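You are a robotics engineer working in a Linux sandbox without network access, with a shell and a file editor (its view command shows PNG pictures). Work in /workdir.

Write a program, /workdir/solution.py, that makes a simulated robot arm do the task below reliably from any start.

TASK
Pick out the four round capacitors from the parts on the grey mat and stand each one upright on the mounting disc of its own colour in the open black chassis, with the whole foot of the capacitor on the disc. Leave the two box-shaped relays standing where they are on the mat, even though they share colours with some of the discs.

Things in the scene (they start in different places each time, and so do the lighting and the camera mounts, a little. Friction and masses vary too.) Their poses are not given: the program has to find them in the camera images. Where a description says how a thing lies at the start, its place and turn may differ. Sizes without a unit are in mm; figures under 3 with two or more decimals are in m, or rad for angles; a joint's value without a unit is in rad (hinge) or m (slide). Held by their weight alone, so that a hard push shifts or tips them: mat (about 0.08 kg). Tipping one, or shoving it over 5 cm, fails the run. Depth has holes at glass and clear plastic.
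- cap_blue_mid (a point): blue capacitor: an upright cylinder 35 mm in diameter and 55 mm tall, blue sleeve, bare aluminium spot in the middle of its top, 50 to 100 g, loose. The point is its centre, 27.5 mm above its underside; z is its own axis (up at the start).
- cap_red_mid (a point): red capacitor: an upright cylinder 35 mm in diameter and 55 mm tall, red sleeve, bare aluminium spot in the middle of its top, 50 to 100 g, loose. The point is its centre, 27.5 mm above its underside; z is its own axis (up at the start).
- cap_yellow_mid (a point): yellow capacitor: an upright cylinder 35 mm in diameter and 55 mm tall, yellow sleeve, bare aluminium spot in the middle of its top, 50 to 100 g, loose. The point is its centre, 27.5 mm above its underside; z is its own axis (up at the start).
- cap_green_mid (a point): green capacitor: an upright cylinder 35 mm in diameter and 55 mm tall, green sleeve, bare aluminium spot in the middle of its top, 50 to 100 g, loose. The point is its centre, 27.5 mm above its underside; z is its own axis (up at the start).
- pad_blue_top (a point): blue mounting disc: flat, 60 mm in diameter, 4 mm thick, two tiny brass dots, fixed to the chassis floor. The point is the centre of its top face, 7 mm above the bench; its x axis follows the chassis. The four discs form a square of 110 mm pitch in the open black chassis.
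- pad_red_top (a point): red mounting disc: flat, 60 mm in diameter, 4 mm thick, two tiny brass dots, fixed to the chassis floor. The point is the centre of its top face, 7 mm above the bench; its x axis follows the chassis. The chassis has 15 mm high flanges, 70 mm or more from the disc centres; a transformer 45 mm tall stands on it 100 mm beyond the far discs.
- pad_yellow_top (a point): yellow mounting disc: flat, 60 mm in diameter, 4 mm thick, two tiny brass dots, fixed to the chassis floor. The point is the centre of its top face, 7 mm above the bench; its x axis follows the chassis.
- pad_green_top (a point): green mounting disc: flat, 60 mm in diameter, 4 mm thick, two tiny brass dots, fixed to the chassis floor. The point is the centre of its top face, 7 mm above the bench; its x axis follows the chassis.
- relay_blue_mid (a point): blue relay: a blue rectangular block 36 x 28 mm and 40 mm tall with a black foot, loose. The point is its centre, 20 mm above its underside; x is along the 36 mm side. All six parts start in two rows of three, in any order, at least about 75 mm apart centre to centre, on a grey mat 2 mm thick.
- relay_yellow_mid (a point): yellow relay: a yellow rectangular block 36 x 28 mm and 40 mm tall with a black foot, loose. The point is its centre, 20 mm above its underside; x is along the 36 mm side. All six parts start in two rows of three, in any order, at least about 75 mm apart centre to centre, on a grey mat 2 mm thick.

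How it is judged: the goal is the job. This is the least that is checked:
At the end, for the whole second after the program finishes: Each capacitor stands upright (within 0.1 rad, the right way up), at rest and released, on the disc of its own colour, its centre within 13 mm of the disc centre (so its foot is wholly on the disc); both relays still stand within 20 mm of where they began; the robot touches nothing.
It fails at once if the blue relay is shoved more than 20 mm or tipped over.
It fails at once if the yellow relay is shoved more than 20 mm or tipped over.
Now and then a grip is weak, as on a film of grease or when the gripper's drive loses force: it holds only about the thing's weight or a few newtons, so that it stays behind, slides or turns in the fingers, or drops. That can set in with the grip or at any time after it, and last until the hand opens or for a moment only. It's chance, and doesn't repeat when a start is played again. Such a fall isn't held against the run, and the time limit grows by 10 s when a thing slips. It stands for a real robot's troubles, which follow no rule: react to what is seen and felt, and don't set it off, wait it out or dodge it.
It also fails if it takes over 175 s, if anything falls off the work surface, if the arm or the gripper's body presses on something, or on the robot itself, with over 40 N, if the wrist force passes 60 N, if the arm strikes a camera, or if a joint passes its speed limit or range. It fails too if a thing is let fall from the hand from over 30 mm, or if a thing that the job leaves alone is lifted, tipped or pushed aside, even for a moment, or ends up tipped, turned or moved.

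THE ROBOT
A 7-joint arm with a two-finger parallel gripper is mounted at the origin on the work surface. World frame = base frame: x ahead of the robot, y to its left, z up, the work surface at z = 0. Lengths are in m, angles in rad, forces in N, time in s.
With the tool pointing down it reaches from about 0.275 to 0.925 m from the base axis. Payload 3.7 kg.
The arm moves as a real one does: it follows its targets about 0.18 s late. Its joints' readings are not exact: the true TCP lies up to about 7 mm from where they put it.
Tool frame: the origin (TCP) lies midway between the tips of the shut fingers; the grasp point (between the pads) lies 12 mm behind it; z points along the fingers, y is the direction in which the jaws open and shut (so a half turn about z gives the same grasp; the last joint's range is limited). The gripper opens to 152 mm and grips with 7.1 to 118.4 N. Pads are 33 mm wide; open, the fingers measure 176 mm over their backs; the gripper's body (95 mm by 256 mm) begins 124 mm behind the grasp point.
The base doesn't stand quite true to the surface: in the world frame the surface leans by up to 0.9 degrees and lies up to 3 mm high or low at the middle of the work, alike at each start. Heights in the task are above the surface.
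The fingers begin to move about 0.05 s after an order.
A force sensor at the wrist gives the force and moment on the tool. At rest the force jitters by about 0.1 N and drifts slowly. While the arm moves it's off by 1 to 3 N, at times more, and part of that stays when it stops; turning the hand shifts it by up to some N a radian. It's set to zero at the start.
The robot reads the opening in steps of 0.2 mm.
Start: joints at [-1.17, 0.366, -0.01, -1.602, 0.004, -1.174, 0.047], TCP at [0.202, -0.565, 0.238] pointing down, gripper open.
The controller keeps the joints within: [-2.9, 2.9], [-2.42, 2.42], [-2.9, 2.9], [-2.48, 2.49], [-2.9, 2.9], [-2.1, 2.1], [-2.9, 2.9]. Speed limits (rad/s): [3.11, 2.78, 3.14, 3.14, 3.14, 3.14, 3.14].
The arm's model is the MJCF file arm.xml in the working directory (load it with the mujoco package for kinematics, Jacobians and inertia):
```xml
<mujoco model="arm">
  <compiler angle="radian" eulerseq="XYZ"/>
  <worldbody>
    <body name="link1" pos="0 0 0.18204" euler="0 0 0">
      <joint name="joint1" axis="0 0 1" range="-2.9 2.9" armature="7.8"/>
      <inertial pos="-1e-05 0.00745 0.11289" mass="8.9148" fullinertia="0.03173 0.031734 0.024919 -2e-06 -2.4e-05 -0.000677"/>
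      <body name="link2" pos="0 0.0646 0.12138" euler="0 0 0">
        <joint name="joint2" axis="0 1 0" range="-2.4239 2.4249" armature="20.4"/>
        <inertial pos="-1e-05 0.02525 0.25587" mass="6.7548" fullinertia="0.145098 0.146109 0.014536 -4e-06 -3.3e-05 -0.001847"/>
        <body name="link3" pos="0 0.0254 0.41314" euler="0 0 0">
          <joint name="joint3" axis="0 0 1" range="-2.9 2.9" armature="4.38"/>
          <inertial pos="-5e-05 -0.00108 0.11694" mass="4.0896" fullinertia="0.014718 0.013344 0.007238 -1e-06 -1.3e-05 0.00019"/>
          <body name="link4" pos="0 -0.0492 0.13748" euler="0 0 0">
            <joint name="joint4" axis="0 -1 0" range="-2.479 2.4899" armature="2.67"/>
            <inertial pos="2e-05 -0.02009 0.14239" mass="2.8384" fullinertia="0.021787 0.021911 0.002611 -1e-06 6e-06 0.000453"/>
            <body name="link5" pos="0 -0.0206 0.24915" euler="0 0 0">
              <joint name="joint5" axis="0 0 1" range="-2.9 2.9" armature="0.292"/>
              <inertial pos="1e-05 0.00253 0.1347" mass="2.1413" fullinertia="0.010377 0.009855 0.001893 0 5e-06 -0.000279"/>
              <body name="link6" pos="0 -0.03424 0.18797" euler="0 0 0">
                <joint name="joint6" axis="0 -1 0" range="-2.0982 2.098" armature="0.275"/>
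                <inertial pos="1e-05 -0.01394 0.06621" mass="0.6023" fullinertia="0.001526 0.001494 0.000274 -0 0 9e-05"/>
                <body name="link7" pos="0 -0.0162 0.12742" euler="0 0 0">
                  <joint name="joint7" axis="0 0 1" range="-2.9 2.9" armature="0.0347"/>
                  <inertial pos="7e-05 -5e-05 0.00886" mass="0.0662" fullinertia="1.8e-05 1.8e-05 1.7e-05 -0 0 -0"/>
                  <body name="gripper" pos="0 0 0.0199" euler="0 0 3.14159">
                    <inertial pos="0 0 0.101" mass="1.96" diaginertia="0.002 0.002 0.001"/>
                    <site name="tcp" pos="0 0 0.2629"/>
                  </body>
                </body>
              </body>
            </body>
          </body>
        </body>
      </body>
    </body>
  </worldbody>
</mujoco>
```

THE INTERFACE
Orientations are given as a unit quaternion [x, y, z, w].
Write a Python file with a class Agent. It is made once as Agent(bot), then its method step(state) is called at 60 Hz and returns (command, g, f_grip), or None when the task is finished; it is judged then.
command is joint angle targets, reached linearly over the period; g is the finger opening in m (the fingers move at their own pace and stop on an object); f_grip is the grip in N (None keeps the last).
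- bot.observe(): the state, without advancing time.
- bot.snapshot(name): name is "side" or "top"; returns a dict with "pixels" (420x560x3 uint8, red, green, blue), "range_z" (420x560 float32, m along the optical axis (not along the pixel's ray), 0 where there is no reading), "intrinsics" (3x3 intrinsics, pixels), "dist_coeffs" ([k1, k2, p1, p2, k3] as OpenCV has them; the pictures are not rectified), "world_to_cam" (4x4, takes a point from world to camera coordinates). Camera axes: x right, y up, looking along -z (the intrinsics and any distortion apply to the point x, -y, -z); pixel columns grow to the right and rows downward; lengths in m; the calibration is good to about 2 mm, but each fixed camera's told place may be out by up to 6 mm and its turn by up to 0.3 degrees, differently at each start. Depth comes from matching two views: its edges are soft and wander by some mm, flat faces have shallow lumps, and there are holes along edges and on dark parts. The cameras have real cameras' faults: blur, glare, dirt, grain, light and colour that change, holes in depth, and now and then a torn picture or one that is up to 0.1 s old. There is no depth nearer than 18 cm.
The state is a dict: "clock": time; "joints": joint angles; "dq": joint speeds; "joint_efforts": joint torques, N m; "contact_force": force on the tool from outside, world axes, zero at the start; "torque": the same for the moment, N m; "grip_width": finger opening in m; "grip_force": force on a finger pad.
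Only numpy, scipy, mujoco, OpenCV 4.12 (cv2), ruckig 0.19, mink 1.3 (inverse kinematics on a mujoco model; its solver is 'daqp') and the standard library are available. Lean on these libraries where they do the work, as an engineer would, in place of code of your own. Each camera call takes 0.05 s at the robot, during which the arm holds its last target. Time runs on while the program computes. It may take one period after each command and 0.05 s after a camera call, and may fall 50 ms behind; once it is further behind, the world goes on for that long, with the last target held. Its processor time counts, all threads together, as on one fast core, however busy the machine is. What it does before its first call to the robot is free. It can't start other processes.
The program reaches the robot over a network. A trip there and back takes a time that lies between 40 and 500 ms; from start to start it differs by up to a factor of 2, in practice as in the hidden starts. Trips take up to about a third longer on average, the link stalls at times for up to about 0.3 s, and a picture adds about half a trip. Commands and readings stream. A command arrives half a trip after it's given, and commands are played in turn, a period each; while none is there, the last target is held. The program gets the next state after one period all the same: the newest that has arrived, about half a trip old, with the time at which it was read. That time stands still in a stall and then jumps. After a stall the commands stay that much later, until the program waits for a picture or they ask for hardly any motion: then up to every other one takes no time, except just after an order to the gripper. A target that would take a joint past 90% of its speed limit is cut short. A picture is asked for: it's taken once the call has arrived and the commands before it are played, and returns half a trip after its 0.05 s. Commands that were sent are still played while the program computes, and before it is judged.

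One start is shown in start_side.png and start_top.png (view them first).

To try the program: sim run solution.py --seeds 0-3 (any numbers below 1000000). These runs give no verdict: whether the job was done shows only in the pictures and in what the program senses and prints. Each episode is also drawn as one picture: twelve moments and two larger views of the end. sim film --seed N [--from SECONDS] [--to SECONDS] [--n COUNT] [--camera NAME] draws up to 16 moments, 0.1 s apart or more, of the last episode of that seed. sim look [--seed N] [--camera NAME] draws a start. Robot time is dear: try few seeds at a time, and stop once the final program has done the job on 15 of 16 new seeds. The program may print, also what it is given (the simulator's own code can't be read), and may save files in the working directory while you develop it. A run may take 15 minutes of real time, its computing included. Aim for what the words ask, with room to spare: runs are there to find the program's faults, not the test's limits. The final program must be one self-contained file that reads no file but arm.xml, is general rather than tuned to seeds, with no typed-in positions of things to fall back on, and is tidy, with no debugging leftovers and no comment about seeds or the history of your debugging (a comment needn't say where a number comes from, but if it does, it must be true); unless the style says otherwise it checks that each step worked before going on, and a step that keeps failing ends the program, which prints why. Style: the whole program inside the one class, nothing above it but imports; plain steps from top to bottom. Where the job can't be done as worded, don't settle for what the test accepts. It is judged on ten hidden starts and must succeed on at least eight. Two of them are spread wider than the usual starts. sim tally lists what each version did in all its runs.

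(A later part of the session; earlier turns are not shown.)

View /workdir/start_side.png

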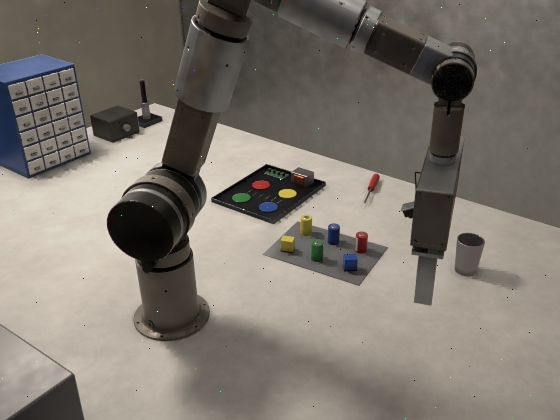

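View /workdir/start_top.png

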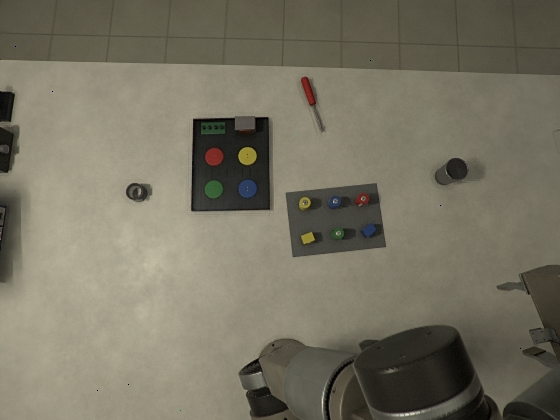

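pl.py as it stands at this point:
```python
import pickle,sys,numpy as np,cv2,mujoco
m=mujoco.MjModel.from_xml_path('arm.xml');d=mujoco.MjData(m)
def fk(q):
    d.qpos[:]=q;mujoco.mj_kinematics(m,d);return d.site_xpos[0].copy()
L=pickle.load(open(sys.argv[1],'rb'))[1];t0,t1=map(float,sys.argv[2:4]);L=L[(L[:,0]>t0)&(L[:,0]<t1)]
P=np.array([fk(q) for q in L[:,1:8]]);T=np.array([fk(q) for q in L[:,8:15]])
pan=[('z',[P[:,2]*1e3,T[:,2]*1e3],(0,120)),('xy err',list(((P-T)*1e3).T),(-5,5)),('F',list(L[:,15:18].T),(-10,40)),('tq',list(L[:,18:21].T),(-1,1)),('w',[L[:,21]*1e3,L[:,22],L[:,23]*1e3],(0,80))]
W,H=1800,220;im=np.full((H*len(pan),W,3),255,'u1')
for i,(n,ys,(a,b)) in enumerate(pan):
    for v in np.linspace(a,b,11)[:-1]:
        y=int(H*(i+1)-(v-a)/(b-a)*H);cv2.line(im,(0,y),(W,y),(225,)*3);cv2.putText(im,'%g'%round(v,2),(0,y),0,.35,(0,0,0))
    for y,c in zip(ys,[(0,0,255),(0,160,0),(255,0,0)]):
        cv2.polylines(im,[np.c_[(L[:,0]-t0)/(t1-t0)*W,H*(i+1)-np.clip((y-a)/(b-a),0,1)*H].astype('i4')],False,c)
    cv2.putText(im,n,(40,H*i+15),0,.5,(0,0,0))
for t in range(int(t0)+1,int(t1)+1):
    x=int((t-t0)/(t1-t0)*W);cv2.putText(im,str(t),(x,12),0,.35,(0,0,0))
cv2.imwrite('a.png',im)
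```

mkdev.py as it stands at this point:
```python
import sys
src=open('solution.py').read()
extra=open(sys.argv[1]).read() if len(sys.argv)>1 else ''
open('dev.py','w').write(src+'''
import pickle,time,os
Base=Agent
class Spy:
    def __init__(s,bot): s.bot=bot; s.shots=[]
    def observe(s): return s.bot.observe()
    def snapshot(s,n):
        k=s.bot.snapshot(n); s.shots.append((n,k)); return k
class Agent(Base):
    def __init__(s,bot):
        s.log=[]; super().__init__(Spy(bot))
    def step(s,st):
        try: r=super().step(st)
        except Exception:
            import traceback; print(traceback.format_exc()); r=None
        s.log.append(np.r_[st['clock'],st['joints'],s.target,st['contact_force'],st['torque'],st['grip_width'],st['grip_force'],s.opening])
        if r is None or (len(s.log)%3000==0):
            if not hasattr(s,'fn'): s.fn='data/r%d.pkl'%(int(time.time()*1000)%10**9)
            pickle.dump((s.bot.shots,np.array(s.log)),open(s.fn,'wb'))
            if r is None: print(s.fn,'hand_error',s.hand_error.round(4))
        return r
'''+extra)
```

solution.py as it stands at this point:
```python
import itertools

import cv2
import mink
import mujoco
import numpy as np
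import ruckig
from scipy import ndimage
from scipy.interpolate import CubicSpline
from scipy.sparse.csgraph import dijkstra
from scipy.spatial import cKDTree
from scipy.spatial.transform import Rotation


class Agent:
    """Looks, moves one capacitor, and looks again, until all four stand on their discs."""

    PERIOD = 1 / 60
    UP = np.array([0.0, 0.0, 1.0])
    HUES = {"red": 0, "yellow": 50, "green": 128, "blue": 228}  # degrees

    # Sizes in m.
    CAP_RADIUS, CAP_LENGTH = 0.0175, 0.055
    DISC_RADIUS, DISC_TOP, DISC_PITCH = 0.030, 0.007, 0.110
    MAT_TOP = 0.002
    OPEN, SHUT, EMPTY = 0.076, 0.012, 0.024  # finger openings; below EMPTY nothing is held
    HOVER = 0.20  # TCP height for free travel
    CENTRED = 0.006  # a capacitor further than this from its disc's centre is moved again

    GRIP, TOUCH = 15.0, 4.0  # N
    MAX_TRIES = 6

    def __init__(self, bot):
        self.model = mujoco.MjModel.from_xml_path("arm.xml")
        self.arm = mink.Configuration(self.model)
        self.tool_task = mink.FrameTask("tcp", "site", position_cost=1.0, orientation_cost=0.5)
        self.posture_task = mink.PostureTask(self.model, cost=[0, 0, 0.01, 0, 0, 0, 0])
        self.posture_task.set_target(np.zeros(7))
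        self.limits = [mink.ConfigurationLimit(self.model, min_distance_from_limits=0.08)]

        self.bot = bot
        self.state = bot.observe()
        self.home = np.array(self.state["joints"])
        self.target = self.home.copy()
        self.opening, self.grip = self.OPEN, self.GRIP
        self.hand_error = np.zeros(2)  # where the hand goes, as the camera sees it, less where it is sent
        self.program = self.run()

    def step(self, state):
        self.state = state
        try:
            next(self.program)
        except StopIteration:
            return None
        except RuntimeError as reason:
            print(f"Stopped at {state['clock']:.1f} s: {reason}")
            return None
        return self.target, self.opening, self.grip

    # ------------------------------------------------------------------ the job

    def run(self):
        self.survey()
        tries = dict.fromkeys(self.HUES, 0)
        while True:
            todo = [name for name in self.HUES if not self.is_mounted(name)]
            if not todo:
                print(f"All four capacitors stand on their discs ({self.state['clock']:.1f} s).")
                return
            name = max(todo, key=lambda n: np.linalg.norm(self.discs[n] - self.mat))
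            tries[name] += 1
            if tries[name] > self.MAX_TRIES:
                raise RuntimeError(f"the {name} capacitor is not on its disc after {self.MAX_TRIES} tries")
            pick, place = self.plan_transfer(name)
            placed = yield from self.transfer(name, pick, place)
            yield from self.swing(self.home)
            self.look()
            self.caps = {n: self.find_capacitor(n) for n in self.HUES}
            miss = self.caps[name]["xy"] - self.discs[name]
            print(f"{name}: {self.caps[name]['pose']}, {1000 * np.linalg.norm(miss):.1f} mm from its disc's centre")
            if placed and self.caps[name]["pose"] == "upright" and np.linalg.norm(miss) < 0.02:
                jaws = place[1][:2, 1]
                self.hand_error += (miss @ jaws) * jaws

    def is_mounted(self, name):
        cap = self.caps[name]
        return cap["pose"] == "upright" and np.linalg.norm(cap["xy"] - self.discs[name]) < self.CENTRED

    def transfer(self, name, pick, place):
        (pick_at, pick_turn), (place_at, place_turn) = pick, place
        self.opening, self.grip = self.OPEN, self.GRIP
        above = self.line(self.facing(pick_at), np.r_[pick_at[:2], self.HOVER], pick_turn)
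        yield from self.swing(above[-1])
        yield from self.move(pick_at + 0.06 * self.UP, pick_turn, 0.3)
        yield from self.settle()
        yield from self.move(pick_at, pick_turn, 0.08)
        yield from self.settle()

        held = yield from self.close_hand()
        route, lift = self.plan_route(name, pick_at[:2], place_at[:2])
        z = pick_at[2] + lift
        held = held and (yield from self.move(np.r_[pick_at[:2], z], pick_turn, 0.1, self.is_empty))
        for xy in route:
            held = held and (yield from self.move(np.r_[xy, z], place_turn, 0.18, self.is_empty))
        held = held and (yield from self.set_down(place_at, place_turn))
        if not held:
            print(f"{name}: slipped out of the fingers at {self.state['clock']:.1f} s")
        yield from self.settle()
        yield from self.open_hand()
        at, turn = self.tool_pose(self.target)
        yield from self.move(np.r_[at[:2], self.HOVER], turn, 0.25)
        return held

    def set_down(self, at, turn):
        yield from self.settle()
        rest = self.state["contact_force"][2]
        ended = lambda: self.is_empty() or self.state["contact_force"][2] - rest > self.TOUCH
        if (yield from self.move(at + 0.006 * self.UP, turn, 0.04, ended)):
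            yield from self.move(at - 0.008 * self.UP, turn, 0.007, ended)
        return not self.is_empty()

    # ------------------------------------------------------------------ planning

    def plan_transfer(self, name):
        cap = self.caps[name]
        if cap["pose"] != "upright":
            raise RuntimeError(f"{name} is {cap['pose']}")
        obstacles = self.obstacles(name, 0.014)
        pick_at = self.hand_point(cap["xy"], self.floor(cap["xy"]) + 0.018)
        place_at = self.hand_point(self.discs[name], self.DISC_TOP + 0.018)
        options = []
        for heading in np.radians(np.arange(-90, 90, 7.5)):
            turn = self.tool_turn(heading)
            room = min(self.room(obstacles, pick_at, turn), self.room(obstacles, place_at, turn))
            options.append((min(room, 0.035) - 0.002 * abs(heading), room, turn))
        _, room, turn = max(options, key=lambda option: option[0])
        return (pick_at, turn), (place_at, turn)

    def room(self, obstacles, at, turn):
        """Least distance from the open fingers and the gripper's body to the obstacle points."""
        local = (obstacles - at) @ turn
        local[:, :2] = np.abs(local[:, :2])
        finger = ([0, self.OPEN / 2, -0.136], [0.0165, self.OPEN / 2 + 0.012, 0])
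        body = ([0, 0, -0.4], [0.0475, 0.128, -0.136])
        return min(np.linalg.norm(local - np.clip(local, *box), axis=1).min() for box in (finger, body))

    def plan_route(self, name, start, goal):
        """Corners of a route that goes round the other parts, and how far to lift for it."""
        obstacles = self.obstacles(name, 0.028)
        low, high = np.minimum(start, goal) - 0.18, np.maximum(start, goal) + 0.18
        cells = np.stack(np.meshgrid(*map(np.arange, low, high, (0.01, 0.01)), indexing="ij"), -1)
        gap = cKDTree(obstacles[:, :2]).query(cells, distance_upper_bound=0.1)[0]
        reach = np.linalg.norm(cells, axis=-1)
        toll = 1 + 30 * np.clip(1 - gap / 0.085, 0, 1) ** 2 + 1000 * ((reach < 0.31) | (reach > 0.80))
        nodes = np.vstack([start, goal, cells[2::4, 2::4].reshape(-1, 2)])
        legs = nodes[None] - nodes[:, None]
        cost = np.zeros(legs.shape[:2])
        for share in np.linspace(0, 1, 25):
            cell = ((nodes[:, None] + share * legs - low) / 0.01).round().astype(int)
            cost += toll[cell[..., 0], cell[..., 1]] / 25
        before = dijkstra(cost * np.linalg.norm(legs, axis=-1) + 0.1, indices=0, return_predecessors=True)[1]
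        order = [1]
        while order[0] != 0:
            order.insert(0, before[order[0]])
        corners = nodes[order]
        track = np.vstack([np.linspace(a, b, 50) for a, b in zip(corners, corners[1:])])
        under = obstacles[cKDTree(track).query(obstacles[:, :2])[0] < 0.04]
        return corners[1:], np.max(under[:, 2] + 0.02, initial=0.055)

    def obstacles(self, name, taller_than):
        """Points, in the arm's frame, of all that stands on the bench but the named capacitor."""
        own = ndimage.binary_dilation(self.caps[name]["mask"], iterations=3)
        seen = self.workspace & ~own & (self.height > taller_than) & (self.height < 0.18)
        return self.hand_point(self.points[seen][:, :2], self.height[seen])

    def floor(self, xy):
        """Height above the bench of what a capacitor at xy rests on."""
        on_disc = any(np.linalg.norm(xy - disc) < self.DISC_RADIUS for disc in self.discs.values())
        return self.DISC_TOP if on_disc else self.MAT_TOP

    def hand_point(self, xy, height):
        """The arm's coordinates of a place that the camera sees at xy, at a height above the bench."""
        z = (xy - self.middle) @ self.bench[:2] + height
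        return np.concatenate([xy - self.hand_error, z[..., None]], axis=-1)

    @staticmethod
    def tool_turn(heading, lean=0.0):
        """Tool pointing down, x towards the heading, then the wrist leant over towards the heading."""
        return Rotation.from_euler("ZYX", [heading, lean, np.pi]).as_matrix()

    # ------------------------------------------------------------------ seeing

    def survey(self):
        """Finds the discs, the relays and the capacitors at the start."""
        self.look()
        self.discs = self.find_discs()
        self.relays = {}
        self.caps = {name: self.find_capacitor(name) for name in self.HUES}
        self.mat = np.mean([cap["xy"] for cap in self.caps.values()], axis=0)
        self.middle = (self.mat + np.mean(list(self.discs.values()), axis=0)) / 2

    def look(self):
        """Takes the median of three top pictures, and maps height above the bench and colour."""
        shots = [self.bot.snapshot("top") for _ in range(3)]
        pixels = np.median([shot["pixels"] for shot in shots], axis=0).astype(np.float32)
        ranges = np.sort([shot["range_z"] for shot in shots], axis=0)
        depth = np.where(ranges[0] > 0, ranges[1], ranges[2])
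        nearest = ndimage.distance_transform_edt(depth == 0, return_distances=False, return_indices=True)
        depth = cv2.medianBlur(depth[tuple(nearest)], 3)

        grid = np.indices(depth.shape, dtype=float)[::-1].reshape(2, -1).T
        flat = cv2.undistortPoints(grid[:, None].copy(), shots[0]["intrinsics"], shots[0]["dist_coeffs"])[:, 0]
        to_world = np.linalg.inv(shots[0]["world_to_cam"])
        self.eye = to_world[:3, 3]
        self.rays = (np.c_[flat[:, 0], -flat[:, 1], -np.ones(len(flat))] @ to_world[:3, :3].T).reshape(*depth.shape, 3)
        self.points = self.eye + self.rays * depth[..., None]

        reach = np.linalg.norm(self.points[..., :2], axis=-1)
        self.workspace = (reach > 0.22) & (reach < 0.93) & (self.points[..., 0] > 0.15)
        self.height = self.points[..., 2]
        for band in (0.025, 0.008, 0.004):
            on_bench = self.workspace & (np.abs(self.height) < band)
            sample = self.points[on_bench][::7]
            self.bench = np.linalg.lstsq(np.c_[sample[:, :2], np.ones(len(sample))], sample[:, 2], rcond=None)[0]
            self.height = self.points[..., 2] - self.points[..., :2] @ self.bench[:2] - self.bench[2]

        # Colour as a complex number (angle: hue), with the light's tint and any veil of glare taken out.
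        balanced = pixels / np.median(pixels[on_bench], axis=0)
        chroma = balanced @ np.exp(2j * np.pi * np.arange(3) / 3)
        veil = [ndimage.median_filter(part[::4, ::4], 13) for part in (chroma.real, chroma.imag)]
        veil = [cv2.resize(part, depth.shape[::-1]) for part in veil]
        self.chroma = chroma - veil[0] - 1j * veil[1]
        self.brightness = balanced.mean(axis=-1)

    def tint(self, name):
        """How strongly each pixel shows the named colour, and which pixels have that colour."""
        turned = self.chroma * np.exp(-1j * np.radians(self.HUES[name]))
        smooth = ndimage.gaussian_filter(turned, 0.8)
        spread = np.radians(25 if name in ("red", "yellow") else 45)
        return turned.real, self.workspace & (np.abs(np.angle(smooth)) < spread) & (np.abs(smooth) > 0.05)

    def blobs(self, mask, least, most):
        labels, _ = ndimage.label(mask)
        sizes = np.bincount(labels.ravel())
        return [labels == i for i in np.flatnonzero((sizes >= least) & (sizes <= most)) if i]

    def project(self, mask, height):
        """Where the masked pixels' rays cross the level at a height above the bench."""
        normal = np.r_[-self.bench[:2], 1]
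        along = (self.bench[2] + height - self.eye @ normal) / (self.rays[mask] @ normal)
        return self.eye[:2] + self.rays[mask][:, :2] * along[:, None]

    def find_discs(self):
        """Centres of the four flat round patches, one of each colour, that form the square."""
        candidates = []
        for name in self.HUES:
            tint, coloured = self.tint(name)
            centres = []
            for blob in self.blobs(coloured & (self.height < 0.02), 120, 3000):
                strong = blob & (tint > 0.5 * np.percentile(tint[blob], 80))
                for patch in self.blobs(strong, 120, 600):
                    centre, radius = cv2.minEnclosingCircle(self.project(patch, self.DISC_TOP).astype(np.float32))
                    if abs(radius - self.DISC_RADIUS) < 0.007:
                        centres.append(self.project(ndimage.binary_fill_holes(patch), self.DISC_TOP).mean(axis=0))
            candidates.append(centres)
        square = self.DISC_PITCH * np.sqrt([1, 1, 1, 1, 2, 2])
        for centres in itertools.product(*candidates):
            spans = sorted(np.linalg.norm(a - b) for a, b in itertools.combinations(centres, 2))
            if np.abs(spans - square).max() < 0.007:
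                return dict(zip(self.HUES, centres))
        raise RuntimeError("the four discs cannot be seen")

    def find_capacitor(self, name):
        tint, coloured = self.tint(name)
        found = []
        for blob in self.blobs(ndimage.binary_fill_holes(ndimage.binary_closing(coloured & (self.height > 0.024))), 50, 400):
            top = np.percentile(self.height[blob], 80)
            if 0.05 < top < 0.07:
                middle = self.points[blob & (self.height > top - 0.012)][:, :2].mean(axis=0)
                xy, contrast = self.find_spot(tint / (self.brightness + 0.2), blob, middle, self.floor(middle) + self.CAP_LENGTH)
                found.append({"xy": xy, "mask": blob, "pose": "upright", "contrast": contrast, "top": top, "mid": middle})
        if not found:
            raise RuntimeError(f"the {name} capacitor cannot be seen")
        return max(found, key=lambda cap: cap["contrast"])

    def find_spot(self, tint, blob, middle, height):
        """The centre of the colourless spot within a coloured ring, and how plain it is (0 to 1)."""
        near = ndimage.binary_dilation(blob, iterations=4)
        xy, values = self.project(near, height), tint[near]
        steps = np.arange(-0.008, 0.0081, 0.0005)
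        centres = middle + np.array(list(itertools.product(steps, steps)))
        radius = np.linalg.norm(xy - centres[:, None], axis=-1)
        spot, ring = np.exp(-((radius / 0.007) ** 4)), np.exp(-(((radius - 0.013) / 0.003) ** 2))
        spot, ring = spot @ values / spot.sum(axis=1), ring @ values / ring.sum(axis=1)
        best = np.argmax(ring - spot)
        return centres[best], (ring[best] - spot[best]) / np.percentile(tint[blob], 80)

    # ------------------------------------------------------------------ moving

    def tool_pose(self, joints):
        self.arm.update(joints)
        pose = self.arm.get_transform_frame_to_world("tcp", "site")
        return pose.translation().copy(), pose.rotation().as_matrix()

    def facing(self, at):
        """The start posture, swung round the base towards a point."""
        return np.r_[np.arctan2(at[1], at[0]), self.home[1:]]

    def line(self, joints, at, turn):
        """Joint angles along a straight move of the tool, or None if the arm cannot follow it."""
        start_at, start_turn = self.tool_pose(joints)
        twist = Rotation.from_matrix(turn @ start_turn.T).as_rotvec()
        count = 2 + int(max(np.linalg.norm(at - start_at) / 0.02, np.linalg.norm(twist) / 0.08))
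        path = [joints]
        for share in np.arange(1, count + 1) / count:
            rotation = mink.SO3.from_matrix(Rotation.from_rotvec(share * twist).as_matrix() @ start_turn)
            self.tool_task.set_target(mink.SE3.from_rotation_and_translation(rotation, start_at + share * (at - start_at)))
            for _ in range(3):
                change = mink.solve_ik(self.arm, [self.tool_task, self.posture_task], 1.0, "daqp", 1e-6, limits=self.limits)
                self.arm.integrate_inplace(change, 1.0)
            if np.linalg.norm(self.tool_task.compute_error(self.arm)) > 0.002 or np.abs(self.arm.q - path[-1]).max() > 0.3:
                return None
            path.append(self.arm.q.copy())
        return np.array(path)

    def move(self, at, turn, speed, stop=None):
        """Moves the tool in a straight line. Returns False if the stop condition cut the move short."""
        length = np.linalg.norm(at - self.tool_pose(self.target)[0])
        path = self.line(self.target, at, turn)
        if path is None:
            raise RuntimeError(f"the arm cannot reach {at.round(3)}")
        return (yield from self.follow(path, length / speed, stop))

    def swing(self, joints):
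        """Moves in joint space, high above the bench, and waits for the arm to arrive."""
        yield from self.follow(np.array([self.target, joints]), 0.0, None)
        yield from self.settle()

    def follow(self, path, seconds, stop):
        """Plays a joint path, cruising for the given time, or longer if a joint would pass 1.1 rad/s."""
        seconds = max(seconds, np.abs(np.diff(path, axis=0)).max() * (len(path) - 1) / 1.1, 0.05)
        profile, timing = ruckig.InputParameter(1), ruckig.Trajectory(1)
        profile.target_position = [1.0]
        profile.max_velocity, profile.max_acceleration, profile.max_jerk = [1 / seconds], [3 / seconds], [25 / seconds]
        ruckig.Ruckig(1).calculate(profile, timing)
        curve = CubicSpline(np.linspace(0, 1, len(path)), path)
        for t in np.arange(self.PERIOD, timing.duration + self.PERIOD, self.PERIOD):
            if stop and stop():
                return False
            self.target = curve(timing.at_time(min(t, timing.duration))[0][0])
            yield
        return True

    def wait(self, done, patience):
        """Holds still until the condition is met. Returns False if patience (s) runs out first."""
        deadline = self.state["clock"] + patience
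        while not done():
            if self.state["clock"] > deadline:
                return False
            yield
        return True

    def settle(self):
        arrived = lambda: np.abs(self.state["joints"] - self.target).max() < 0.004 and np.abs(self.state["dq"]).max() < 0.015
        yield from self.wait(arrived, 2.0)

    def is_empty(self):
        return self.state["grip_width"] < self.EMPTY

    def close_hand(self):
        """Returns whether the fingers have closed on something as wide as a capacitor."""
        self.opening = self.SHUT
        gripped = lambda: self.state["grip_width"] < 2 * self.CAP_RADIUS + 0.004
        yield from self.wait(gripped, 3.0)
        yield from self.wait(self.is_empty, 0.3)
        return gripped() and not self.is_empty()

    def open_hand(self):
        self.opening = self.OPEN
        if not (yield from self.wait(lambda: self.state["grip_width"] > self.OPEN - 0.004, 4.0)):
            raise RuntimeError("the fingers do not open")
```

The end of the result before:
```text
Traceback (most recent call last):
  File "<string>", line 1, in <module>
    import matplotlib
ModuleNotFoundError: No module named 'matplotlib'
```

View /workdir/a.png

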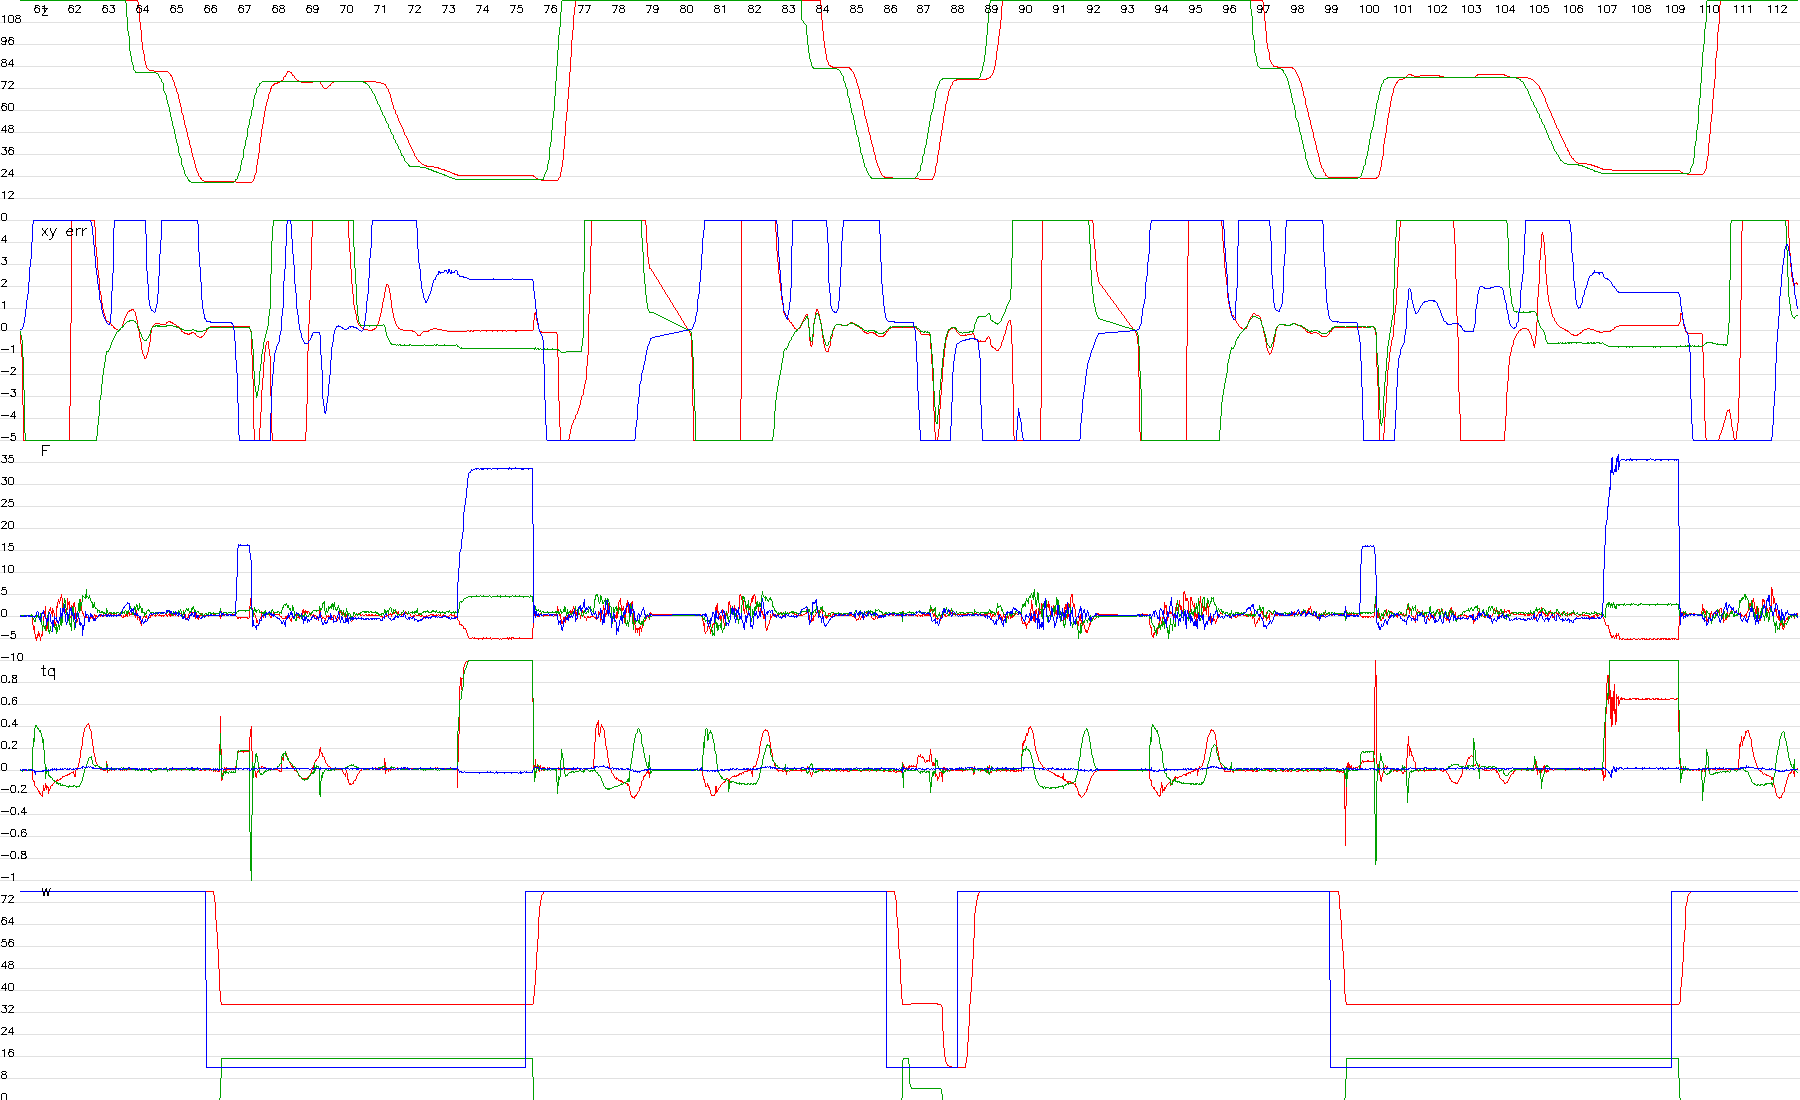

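```bash
cd /workdir; python - <<'E'
import pickle,numpy as np,mujoco
np.set_printoptions(suppress=True,linewidth=200)
m=mujoco.MjModel.from_xml_path('arm.xml');d=mujoco.MjData(m)
def fk(q):
    d.qpos[:]=q;mujoco.mj_kinematics(m,d);return d.site_xpos[0].copy()
L=pickle.load(open('data/r214015351.pkl','rb'))[1]
for r in L[(L[:,0]>66.2)&(L[:,0]<67.4)][::2]: print(round(r[0],2),(fk(r[1:8])*1e3).round(2),(fk(r[8:15])*1e3).round(2),r[15:18].round(1),r[21:23].round(4))
E
python pl.py data/r214015293.pkl 0 45
```

View /workdir/a.png

```text
66.21 [561.91 207.39  20.8 ] [561.77 207.27  20.44] [0.2 0.7 0.2] [0.0759 0.    ]
66.24 [561.93 207.4   20.79] [561.77 207.27  20.44] [0.1 0.6 0.2] [0.0759 0.    ]
66.28 [561.92 207.4   20.78] [561.77 207.27  20.44] [0.3 0.8 0.1] [0.0759 0.    ]
66.32 [561.92 207.4   20.78] [561.77 207.27  20.44] [0.3 0.5 0. ] [0.0734 0.    ]
66.35 [561.92 207.4   20.78] [561.77 207.27  20.44] [0.3 0.7 0.1] [0.0683 0.    ]
66.38 [561.92 207.4   20.77] [561.77 207.27  20.44] [0.2 0.5 0.1] [0.0637 0.    ]
66.41 [561.92 207.39  20.77] [561.77 207.27  20.44] [0.1 0.5 0.1] [0.0568 0.    ]
66.44 [561.91 207.4   20.77] [561.77 207.27  20.44] [0.2 0.5 0. ] [0.0497 0.    ]
66.47 [561.91 207.39  20.77] [561.77 207.27  20.44] [0.2 0.6 0.1] [0.0423 0.    ]
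66.52 [561.92 207.39  20.77] [561.77 207.27  20.44] [ 1.  -0.1  0.4] [ 0.0347 14.2929]
66.55 [561.91 207.38  20.77] [561.77 207.27  20.44] [0.4 0.2 0.6] [ 0.0347 14.958 ]
66.57 [561.92 207.41  20.77] [561.77 207.27  20.44] [0.4 0.8 0.3] [ 0.0347 14.9558]
66.61 [561.91 207.39  20.77] [561.77 207.27  20.44] [0.2 0.8 0.2] [ 0.0347 14.9587]
66.64 [561.91 207.39  20.77] [561.77 207.27  20.44] [0.4 0.9 0.2] [ 0.0347 14.9581]
66.68 [561.91 207.4   20.77] [561.77 207.27  20.44] [0.4 0.7 0.1] [ 0.0347 14.9578]
66.72 [561.91 207.39  20.77] [561.77 207.27  20.44] [0.2 0.7 0.2] [ 0.0347 14.9584]
66.74 [561.92 207.39  20.77] [561.77 207.27  20.44] [0.3 0.8 0.3] [ 0.0347 14.958 ]
66.78 [561.91 207.39  20.76] [561.77 207.27  20.44] [0.4 0.9 0.3] [ 0.0347 14.958 ]
66.81 [561.91 207.39  20.77] [561.77 207.27  20.44] [0.2 0.9 0.1] [ 0.0347 14.9564]
66.85 [561.91 207.39  20.77] [561.77 207.27  20.49] [0.4 0.7 0.2] [ 0.0347 14.9584]
66.88 [561.91 207.39  20.77] [561.77 207.27  20.68] [0.3 0.7 0.2] [ 0.0347 14.9586]
66.9 [561.91 207.39  20.77] [561.77 207.27  21.1 ] [0.3 0.7 0.3] [ 0.0347 14.9582]
66.94 [561.91 207.4   20.75] [561.77 207.27  21.83] [0.2 0.8 1.1] [ 0.0347 14.961 ]
66.98 [561.92 207.38  20.64] [561.77 207.27  22.9 ] [-0.3  1.  11.9] [ 0.0347 14.968 ]
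67.02 [561.94 207.38  20.6 ] [561.77 207.27  24.3 ] [-0.3  1.1 16. ] [ 0.0347 14.9712]
67.04 [561.94 207.38  20.6 ] [561.77 207.27  26.03] [-0.3  1.3 16. ] [ 0.0347 14.9702]
67.08 [561.93 207.37  20.6 ] [561.77 207.27  28.1 ] [-0.3  1.3 16.1] [ 0.0347 14.9703]
67.11 [561.93 207.38  20.6 ] [561.77 207.27  30.5 ] [-0.3  1.3 16. ] [ 0.0347 14.97  ]
67.15 [561.93 207.38  20.59] [561.77 207.27  33.23] [-0.3  1.2 16.1] [ 0.0347 14.9701]
67.17 [561.93 207.38  20.59] [561.77 207.27  36.25] [-0.4  1.2 16.1] [ 0.0347 14.9708]
67.21 [561.94 207.38  20.6 ] [561.77 207.27  39.46] [-0.4  1.3 16. ] [ 0.0347 14.9704]
67.24 [561.93 207.38  20.6 ] [561.77 207.27  42.77] [-0.3  1.3 16.1] [ 0.0347 14.9705]
67.28 [561.93 207.38  20.59] [561.77 207.27  46.1 ] [-0.4  1.3 16.1] [ 0.0347 14.971 ]
67.3 [561.93 207.38  20.6 ] [561.77 207.27  49.44] [-0.5  1.2 16.1] [ 0.0347 14.9709]
67.33 [561.94 207.39  20.6 ] [561.77 207.27  52.77] [-0.4  1.2 16.1] [ 0.0347 14.9704]
67.38 [561.75 207.28  20.62] [561.77 207.27  56.09] [ 3.1  1.8 14. ] [ 0.0347 14.9555]
```

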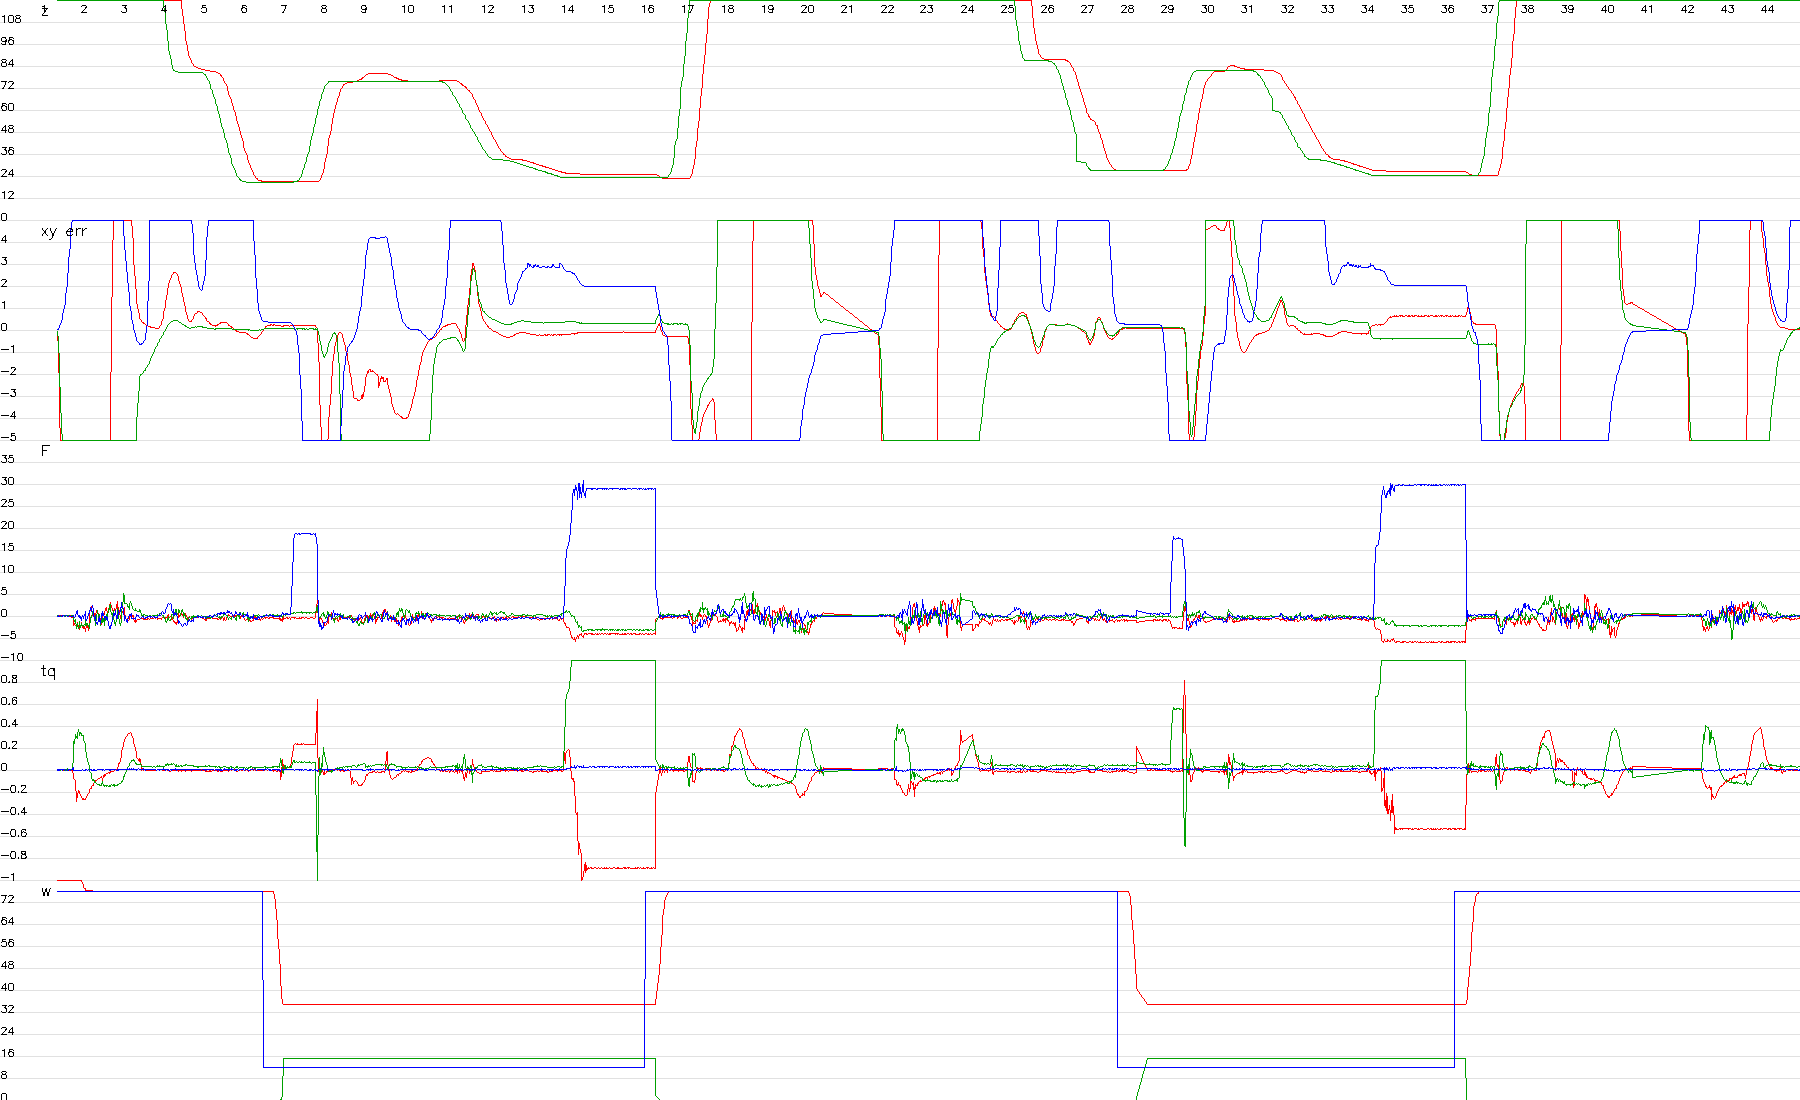

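```bash
cd /workdir; python - <<'E'
s=open('solution.py').read()
a=s.index("    # ------------------------------------------------------------------ the job")
b=s.index("    def plan_route(")
s=s[:a]+'''    # ------------------------------------------------------------------ the job

    def run(self):
        self.survey()
        tries = dict.fromkeys(self.HUES, 0)
        while name := self.next_capacitor():
            tries[name] += 1
            if tries[name] > self.MAX_TRIES:
                raise RuntimeError(f"the {name} capacitor is not on its disc after {self.MAX_TRIES} tries")
            plan = self.plan_transfer(name)
            placed = yield from self.transfer(name, plan)
            yield from self.swing(self.home)
            yield from self.find_capacitors()
            print(f"{name}: {self.caps[name]['pose']}, {1000 * self.miss(name):.1f} mm from its disc's centre")
            if placed:
                self.learn_hand_error(name, plan)
        print(f"All four capacitors stand on their discs ({self.state['clock']:.1f} s).")

    def next_capacitor(self):
        """Free discs first, those furthest from the mat before the others, and re-centring last."""
        allowed = self.CENTRED if self.state["clock"] < self.LATE else self.FOOT_ON_DISC

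        def rank(name):
            others = [cap["xy"] for other, cap in self.caps.items() if other != name]
            blocked = np.linalg.norm(others - self.discs[name], axis=1).min() < 0.055
            on_disc = self.caps[name]["pose"] == "upright" and self.miss(name) < 0.02
            return blocked, on_disc, -np.linalg.norm(self.discs[name] - self.mat)

        todo = [name for name, cap in self.caps.items() if cap["pose"] != "upright" or self.miss(name) > allowed]
        return min(todo, key=rank, default=None)

    def miss(self, name):
        return np.linalg.norm(self.caps[name]["xy"] - self.discs[name])

    def transfer(self, name, plan):
        """Picks the capacitor up and puts it down as planned. Returns False if it was lost on the way."""
        (pick_at, pick_turn), (place_at, place_turn) = plan["pick"], plan["place"]
        yield from self.swing(plan["hover"])
        yield from self.move(np.r_[pick_at[:2], self.HOVER], pick_turn, 0.3)
        yield from self.move(pick_at + 0.06 * self.UP, pick_turn, 0.3)
        yield from self.settle()
        if self.caps[name]["pose"] == "lying":
            yield from self.feel_down(pick_at, pick_turn)
        else:
            yield from self.move(pick_at, pick_turn, 0.1)
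        yield from self.settle()

        held = yield from self.close_hand()
        if not held:
            self.heading += np.pi / 2
        for at, turn in plan["carry"]:
            held = held and (yield from self.move(at, turn, self.CARRY_SPEED, self.is_empty))
        held = held and (yield from self.set_down(place_at, place_turn))
        if not held:
            print(f"{name}: not in the fingers at {self.state['clock']:.1f} s")

        yield from self.open_hand()
        at, turn = self.tool_pose(self.target)
        yield from self.move(np.r_[at[:2], self.HOVER], turn, 0.3)
        yield from self.move(np.r_[at[:2], self.HOVER], self.righted(turn), 0.3)
        return held

    def feel_down(self, at, turn):
        """Creeps the last part of a grasp close to the floor, and backs off if a finger touches."""
        yield from self.move(at + 0.014 * self.UP, turn, 0.08)
        yield from self.settle()
        if not (yield from self.move(at, turn, 0.006, self.touch_test())):
            yield from self.move(self.tool_pose(self.state["joints"])[0] + 0.002 * self.UP, turn, 0.05)

    def set_down(self, at, turn):
        """Lowers the capacitor until it bears on something. Returns whether it is still held."""
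        yield from self.settle()
        touching = self.touch_test()
        for height, speed in ((0.006, 0.05), (-0.012, 0.007)):
            yield from self.move(at + height * self.UP, turn, speed, lambda: touching() or self.is_empty())
            if touching():
                yield from self.wait(lambda: not touching(), 0.25)
            if touching() or self.is_empty():
                break
        return not self.is_empty()

    def learn_hand_error(self, name, plan):
        """The jaws centre a capacitor, so its miss along their line is the hand's own error."""
        turn = plan["place"][1]
        if np.allclose(plan["pick"][1], turn) and self.caps[name]["pose"] == "upright" and self.miss(name) < 0.025:
            jaws = turn[:2, 1]
            self.hand_error += ((self.caps[name]["xy"] - self.discs[name]) @ jaws) * jaws
            self.heading = np.arctan2(turn[1, 0], turn[0, 0])

    # ------------------------------------------------------------------ planning

    def plan_transfer(self, name):
        """The best move that brings the capacitor nearer to standing on its disc."""
        cap, disc = self.caps[name], self.discs[name]
        obstacles = self.obstacles(name, 0.014)
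        lean, standing, lying = np.pi / 4, self.CAP_LENGTH / 2, self.CAP_RADIUS
        on_disc = self.hand_point(disc, self.DISC_TOP + standing)
        centre = self.hand_point(cap["xy"], self.floor(cap["xy"]) + (lying if cap["pose"] == "lying" else standing))

        if cap["pose"] == "upright":
            headings = sorted(np.radians(np.arange(-90, 90, 7.5)), key=lambda h: abs(np.sin(h - self.heading)))
            turns = [(self.tool_turn(h), self.tool_turn(h)) for h in headings]
            plan = self.choose(name, obstacles, centre, on_disc, -0.0095 * self.UP, turns)
        else:
            spot = self.free_spot(obstacles, centre[:2])
            on_bench = self.hand_point(spot, lying)
            across = np.arctan2(spot[1], spot[0]) + np.radians([90, -90])
            plan = None
            if cap["pose"] == "upside down":  # a quarter turn lays it on its side
                turns = [(self.tool_turn(h + swing, lean), self.tool_turn(h, -lean)) for h in across for swing in self.SWINGS]
                plan = self.choose(name, obstacles, centre, on_bench, -0.002 * self.UP, turns)
            elif cap["top known"]:  # a quarter turn stands it up
                h = cap["heading"]
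                turns = [(self.tool_turn(h, lean), self.tool_turn(h + swing, -lean)) for swing in self.SWINGS]
                plan = self.choose(name, obstacles, centre, on_disc, 0.002 * self.UP, turns)
            if cap["pose"] == "lying" and not plan:  # first lay it where the hand can lean over either end
                turns = [(self.tool_turn(cap["heading"]), self.tool_turn(h)) for h in across]
                plan = self.choose(name, obstacles, centre, on_bench, -0.008 * self.UP, turns)
        if not plan:
            raise RuntimeError(f"there is no clear way to grasp the {name} capacitor ({cap['pose']})")
        return plan

    def choose(self, name, obstacles, start, goal, offset, turns):
        """Of the (pick, place) tool turns, the first with ample room that the arm can carry out.

        start and goal are the capacitor's centre, and offset leads from it to the TCP at the pick.
        """
        route, lift = self.plan_route(name, start[:2], goal[:2])
        options = []
        for (pick_turn, place_turn), flip in itertools.product(turns, (np.eye(3), np.diag([-1, -1, 1]))):
            pick = start + offset, pick_turn @ flip
            place = goal + place_turn @ pick_turn.T @ offset, place_turn @ flip
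            options.append((min(self.room(obstacles, *pick), self.room(obstacles, *place), 0.025), pick, place))
        for room, pick, place in sorted(options, key=lambda option: -option[0]):
            if room < 0.004:
                break
            z = pick[0][2] + lift + (0 if np.allclose(pick[1], place[1]) else 0.025)
            corners = route[:-1] + [place[0][:2]]
            carry = [(np.r_[pick[0][:2], z], pick[1])] + [(np.r_[xy, z], place[1]) for xy in corners]
            over_pick, over_place = np.r_[pick[0][:2], self.HOVER], np.r_[place[0][:2], self.HOVER]
            poses = [(over_pick, self.righted(pick[1])), (over_pick, pick[1]), pick, *carry, place]
            poses += [(over_place, place[1]), (over_place, self.righted(place[1]))]
            stops = [np.r_[np.arctan2(start[1], start[0]), self.home[1:]]]
            for pose in poses:
                path = self.line(stops[-1], *pose)
                if path is None:
                    break
                stops.append(path[-1])
            else:
                return {"hover": stops[1], "pick": pick, "carry": carry, "place": place}
        return None

    def room(self, obstacles, at, turn):
        """Least distance from the open fingers and the gripper's body to the obstacle points."""
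        local = np.abs((obstacles - at) @ turn * [1, 1, 0]) + np.outer((obstacles - at) @ turn[:, 2], self.UP)
        finger = ([0, self.OPEN / 2, -0.136], [0.0165, self.OPEN / 2 + 0.012, 0])
        body = ([0, 0, -0.4], [0.0475, 0.128, -0.136])
        return min(np.linalg.norm(local - np.clip(local, *box), axis=1).min() for box in (finger, body))

    def free_spot(self, obstacles, near):
        """An empty place on the bench, well within reach and outside the chassis."""
        bearings = np.arctan2(self.middle[1], self.middle[0]) + np.linspace(-0.5, 0.5, 21)
        spots = np.array([[r * np.cos(b), r * np.sin(b)] for r in np.linspace(0.38, 0.70, 17) for b in bearings])
        gap = np.minimum(cKDTree(obstacles[:, :2]).query(spots)[0], cKDTree(list(self.discs.values())).query(spots)[0] - 0.07)
        return spots[np.argmax(np.minimum(gap, 0.09) - 0.03 * np.linalg.norm(spots - near, axis=1))]

'''+s[b:]
s=s.replace('''        local = np.abs((obstacles - at) @ turn * [1, 1, 0]) + np.outer((obstacles - at) @ turn[:, 2], self.UP)
''','''        local = (obstacles - at) @ turn
        local[:, :2] = np.abs(local[:, :2])
''')
s=s.replace('''for it."""
        obstacles = self.obstacles(name, 0.028)
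''','''for it."""
        if np.linalg.norm(goal - start) < 0.025:
            return [goal], 0.015
        obstacles = self.obstacles(name, 0.028)
''')
s=s.replace("return corners[1:], np.max","return list(corners[1:]), np.max")
s=s.replace('''    CENTRED = 0.006  # a capacitor further than this from its disc's centre is moved again

    GRIP, TOUCH = 15.0, 4.0  # N
    MAX_TRIES = 6
''','''    CENTRED = 0.007  # a capacitor further than this from its disc's centre is moved again,
    FOOT_ON_DISC = 0.011  # or further than this once the clock has passed LATE

    LATE = 150.0  # s
    GRIP, TOUCH = 10.0, 4.0  # N
    CARRY_SPEED = 0.2  # m/s
    SWINGS = np.radians([0, 30, -30, 60, -60, 90, -90])  # changes of heading tried with a quarter turn
    MAX_TRIES = 6
''')
s=s.replace("        self.opening, self.grip = self.OPEN, self.GRIP\n","        self.opening = self.OPEN\n        self.heading = 0.0  # the hand's preferred heading for an upright grasp\n")
s=s.replace("self.opening, self.grip","self.opening, self.GRIP")
s=s.replace('''    # ------------------------------------------------------------------ seeing
''','''    def righted(self, turn):
        """The same jaw direction, with the tool pointing straight down."""
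        return self.tool_turn(np.arctan2(turn[0, 1], -turn[1, 1]))

    # ------------------------------------------------------------------ seeing
''')
a=s.index("    def survey(");b=s.index("    def look(")
s=s[:a]+'''    def survey(self):
        """Finds the discs and the capacitors. All else that stands on the bench is to stay where it is."""
        for attempt in range(3):
            self.look()
            self.discs, self.fixed = self.find_discs(), np.zeros_like(self.workspace)
            self.caps = {name: self.find_capacitor(name) for name in self.HUES} if self.discs else {}
            if self.discs and all(cap and cap["pose"] == "upright" for cap in self.caps.values()):
                break
        else:
            raise RuntimeError("the four discs and the four upright capacitors cannot all be seen")
        movable = ndimage.binary_dilation(np.any([cap["mask"] for cap in self.caps.values()], axis=0), iterations=4)
        self.fixed = ndimage.binary_dilation((self.height > 0.02) & ~movable)
        self.mat = np.mean([cap["xy"] for cap in self.caps.values()], axis=0)
        self.middle = (self.mat + np.mean(list(self.discs.values()), axis=0)) / 2

    def find_capacitors(self):
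        """Looks until all four capacitors are seen, and any that has fallen has stopped rolling."""
        for attempt in range(6):
            self.look()
            before, seen = self.caps, {name: self.find_capacitor(name) for name in self.HUES}
            if all(seen.values()):
                self.caps = seen
                lying = [name for name in seen if seen[name]["pose"] == "lying"]
                if all(np.linalg.norm(seen[name]["xy"] - before[name]["xy"]) < 0.003 for name in lying):
                    for name in lying:
                        self.find_top_end(name)
                    return
            yield
        raise RuntimeError("a capacitor cannot be seen, or keeps rolling")

    def find_top_end(self, name):
        self.bot.snapshot("side"); self.bot.snapshot("side"); self.bot.snapshot("side")
        self.caps[name]["top known"] = True

'''+s[b:]
s=s.replace('''        raise RuntimeError("the four discs cannot be seen")''','''        return None''')
a=s.index("    def find_capacitor(self");b=s.index("    def find_spot(")
s=s[:a]+'''    def find_capacitor(self, name):
        """Place and pose of the named capacitor, or None. An upright one wins over a box of its colour."""
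        tint, coloured = self.tint(name)
        raised = coloured & ~self.fixed & (self.height > 0.022)
        found = []
        for blob in self.blobs(ndimage.binary_fill_holes(ndimage.binary_closing(raised)), 50, 400):
            top = np.percentile(self.height[blob], 80)
            middle = self.points[blob & (self.height > top - 0.012)][:, :2].mean(axis=0)
            if 0.049 < top < 0.08:
                xy, plainness = self.find_spot(tint / (self.brightness + 0.2), blob, middle, top)
                if plainness > 0.25:
                    found.append((1 + plainness, {"pose": "upright", "xy": xy, "mask": blob}))
                else:
                    found.append((1, {"pose": "upside down", "xy": middle, "mask": blob}))
            elif 0.027 < top <= 0.049:
                outline = self.project(blob, top - 0.012)
                axis = np.linalg.eigh(np.cov(outline.T))[1][:, 1]
                cap = {"pose": "lying", "xy": outline.mean(axis=0), "mask": blob, "heading": np.arctan2(axis[1], axis[0])}
                found.append((blob.sum() / 400, cap))
        return max(found, key=lambda item: item[0], default=(0, None))[1]

'''+s[b:]
a=s.index("    def facing(");b=s.index("    def line(")
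s=s[:a]+s[b:]
s=s.replace('''            if np.linalg.norm(self.tool_task.compute_error(self.arm)) > 0.002 or np.abs(self.arm.q - path[-1]).max() > 0.3:
                return None
''','''            missed = np.linalg.norm(self.tool_task.compute_error(self.arm)) > 0.002
            jumped = np.abs(self.arm.q - path[-1]).max() > 0.3
            cramped = np.linalg.norm(self.arm.data.body("link6").xpos[:2]) < 0.26
            if missed or jumped or cramped:
                return None
''')
s=s.replace('''        """Moves in joint space, high above the bench, and waits for the arm to arrive."""
        yield from self.follow(np.array([self.target, joints]), 0.0, None)
        yield from self.settle()
''','''        """Moves in joint space, high above the bench."""
        yield from self.follow(np.array([self.target, joints]), 0.0, None)
''')
s=s.replace("1.1 rad/s","1.3 rad/s").replace("/ 1.1, 0.05)","/ 1.3, 0.001)")
s=s.replace('''        length = np.linalg.norm(at - self.tool_pose(self.target)[0])
''','''        length = np.linalg.norm(at - self.tool_pose(self.target)[0])
''')
s=s.replace('''    def is_empty(self):''','''    def touch_test(self):
        """A test for an upward force on the hand, beyond the reading it has now."""
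        rest = self.state["contact_force"][2]
        return lambda: self.state["contact_force"][2] - rest > self.TOUCH

    def is_empty(self):''')
s=s.replace("yield from self.wait(self.is_empty, 0.3)","yield from self.wait(self.is_empty, 0.2)")
open('solution.py','w').write(s)
E
cat > x1.py <<'E'
    def run(s):
        s.survey()
        for name in ("yellow","blue"):
            s.caps[name]["pose"]="upside down"
            plan=s.plan_transfer(name); print(plan['place'][0],plan['place'][1].round(2),s.state['clock'])
            yield from s.transfer(name,plan)
            yield from s.swing(s.home)
            yield from s.find_capacitors()
            print({n:{k:v for k,v in c.items() if k!='mask'} for n,c in s.caps.items()})
E
python mkdev.py x1.py; sim run dev.py --seeds 3
```

```text
seed 3: ran (51.61 s, 1.34 s of it while the program computed)
  peaks (forces smoothed over 0.04 s; joint_speed as a share of its limit): {'wrist_N': 20.68, 'joint_speed': 0.42}
  printed:
    [0.58214762 0.35143726 0.01662552] [[-0.36  0.86 -0.36]
     [ 0.61  0.51  0.61]
     [ 0.71  0.   -0.71]] 0.0
    {'red': {'pose': 'upright', 'xy': array([0.41921382, 0.05930723])}, 'yellow': {'pose': 'lying', 'xy': array([0.58288196, 0.35357281]), 'heading': np.float64(2.052866107025344), 'top known': True}, 'green': {'pose': 'upright', 'xy': array([0.51854256, 0.16948298])}, 'blue': {'pose': 'upright', 'xy': array([0.5105852 , 0.25290473])}}
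    [0.48129136 0.28629116 0.01815464] [[ 0.36 -0.86  0.36]
     [-0.61 -0.51 -0.61]
     [ 0.71  0.   -0.71]] 23.5
    {'red': {'pose': 'upright', 'xy': array([0.41944335, 0.05939425])}, 'yellow': {'pose': 'lying', 'xy': array([0.58299825, 0.3538206 ]), 'heading': np.float64(2.0131743468541514), 'top known': True}, 'green': {'pose': 'upright', 'xy': array([0.51825531, 0.16929559])}, 'blue': {'pose': 'lying', 'xy': array([0.48983483, 0.27939889]), 'heading': np.float64(2.152940479497599), 'top known': True}}
    data/r214260977.pkl hand_error [0. 0.]
seed 3 drawn, picture: /workdir/pics/film_9_3.png
1 run
```

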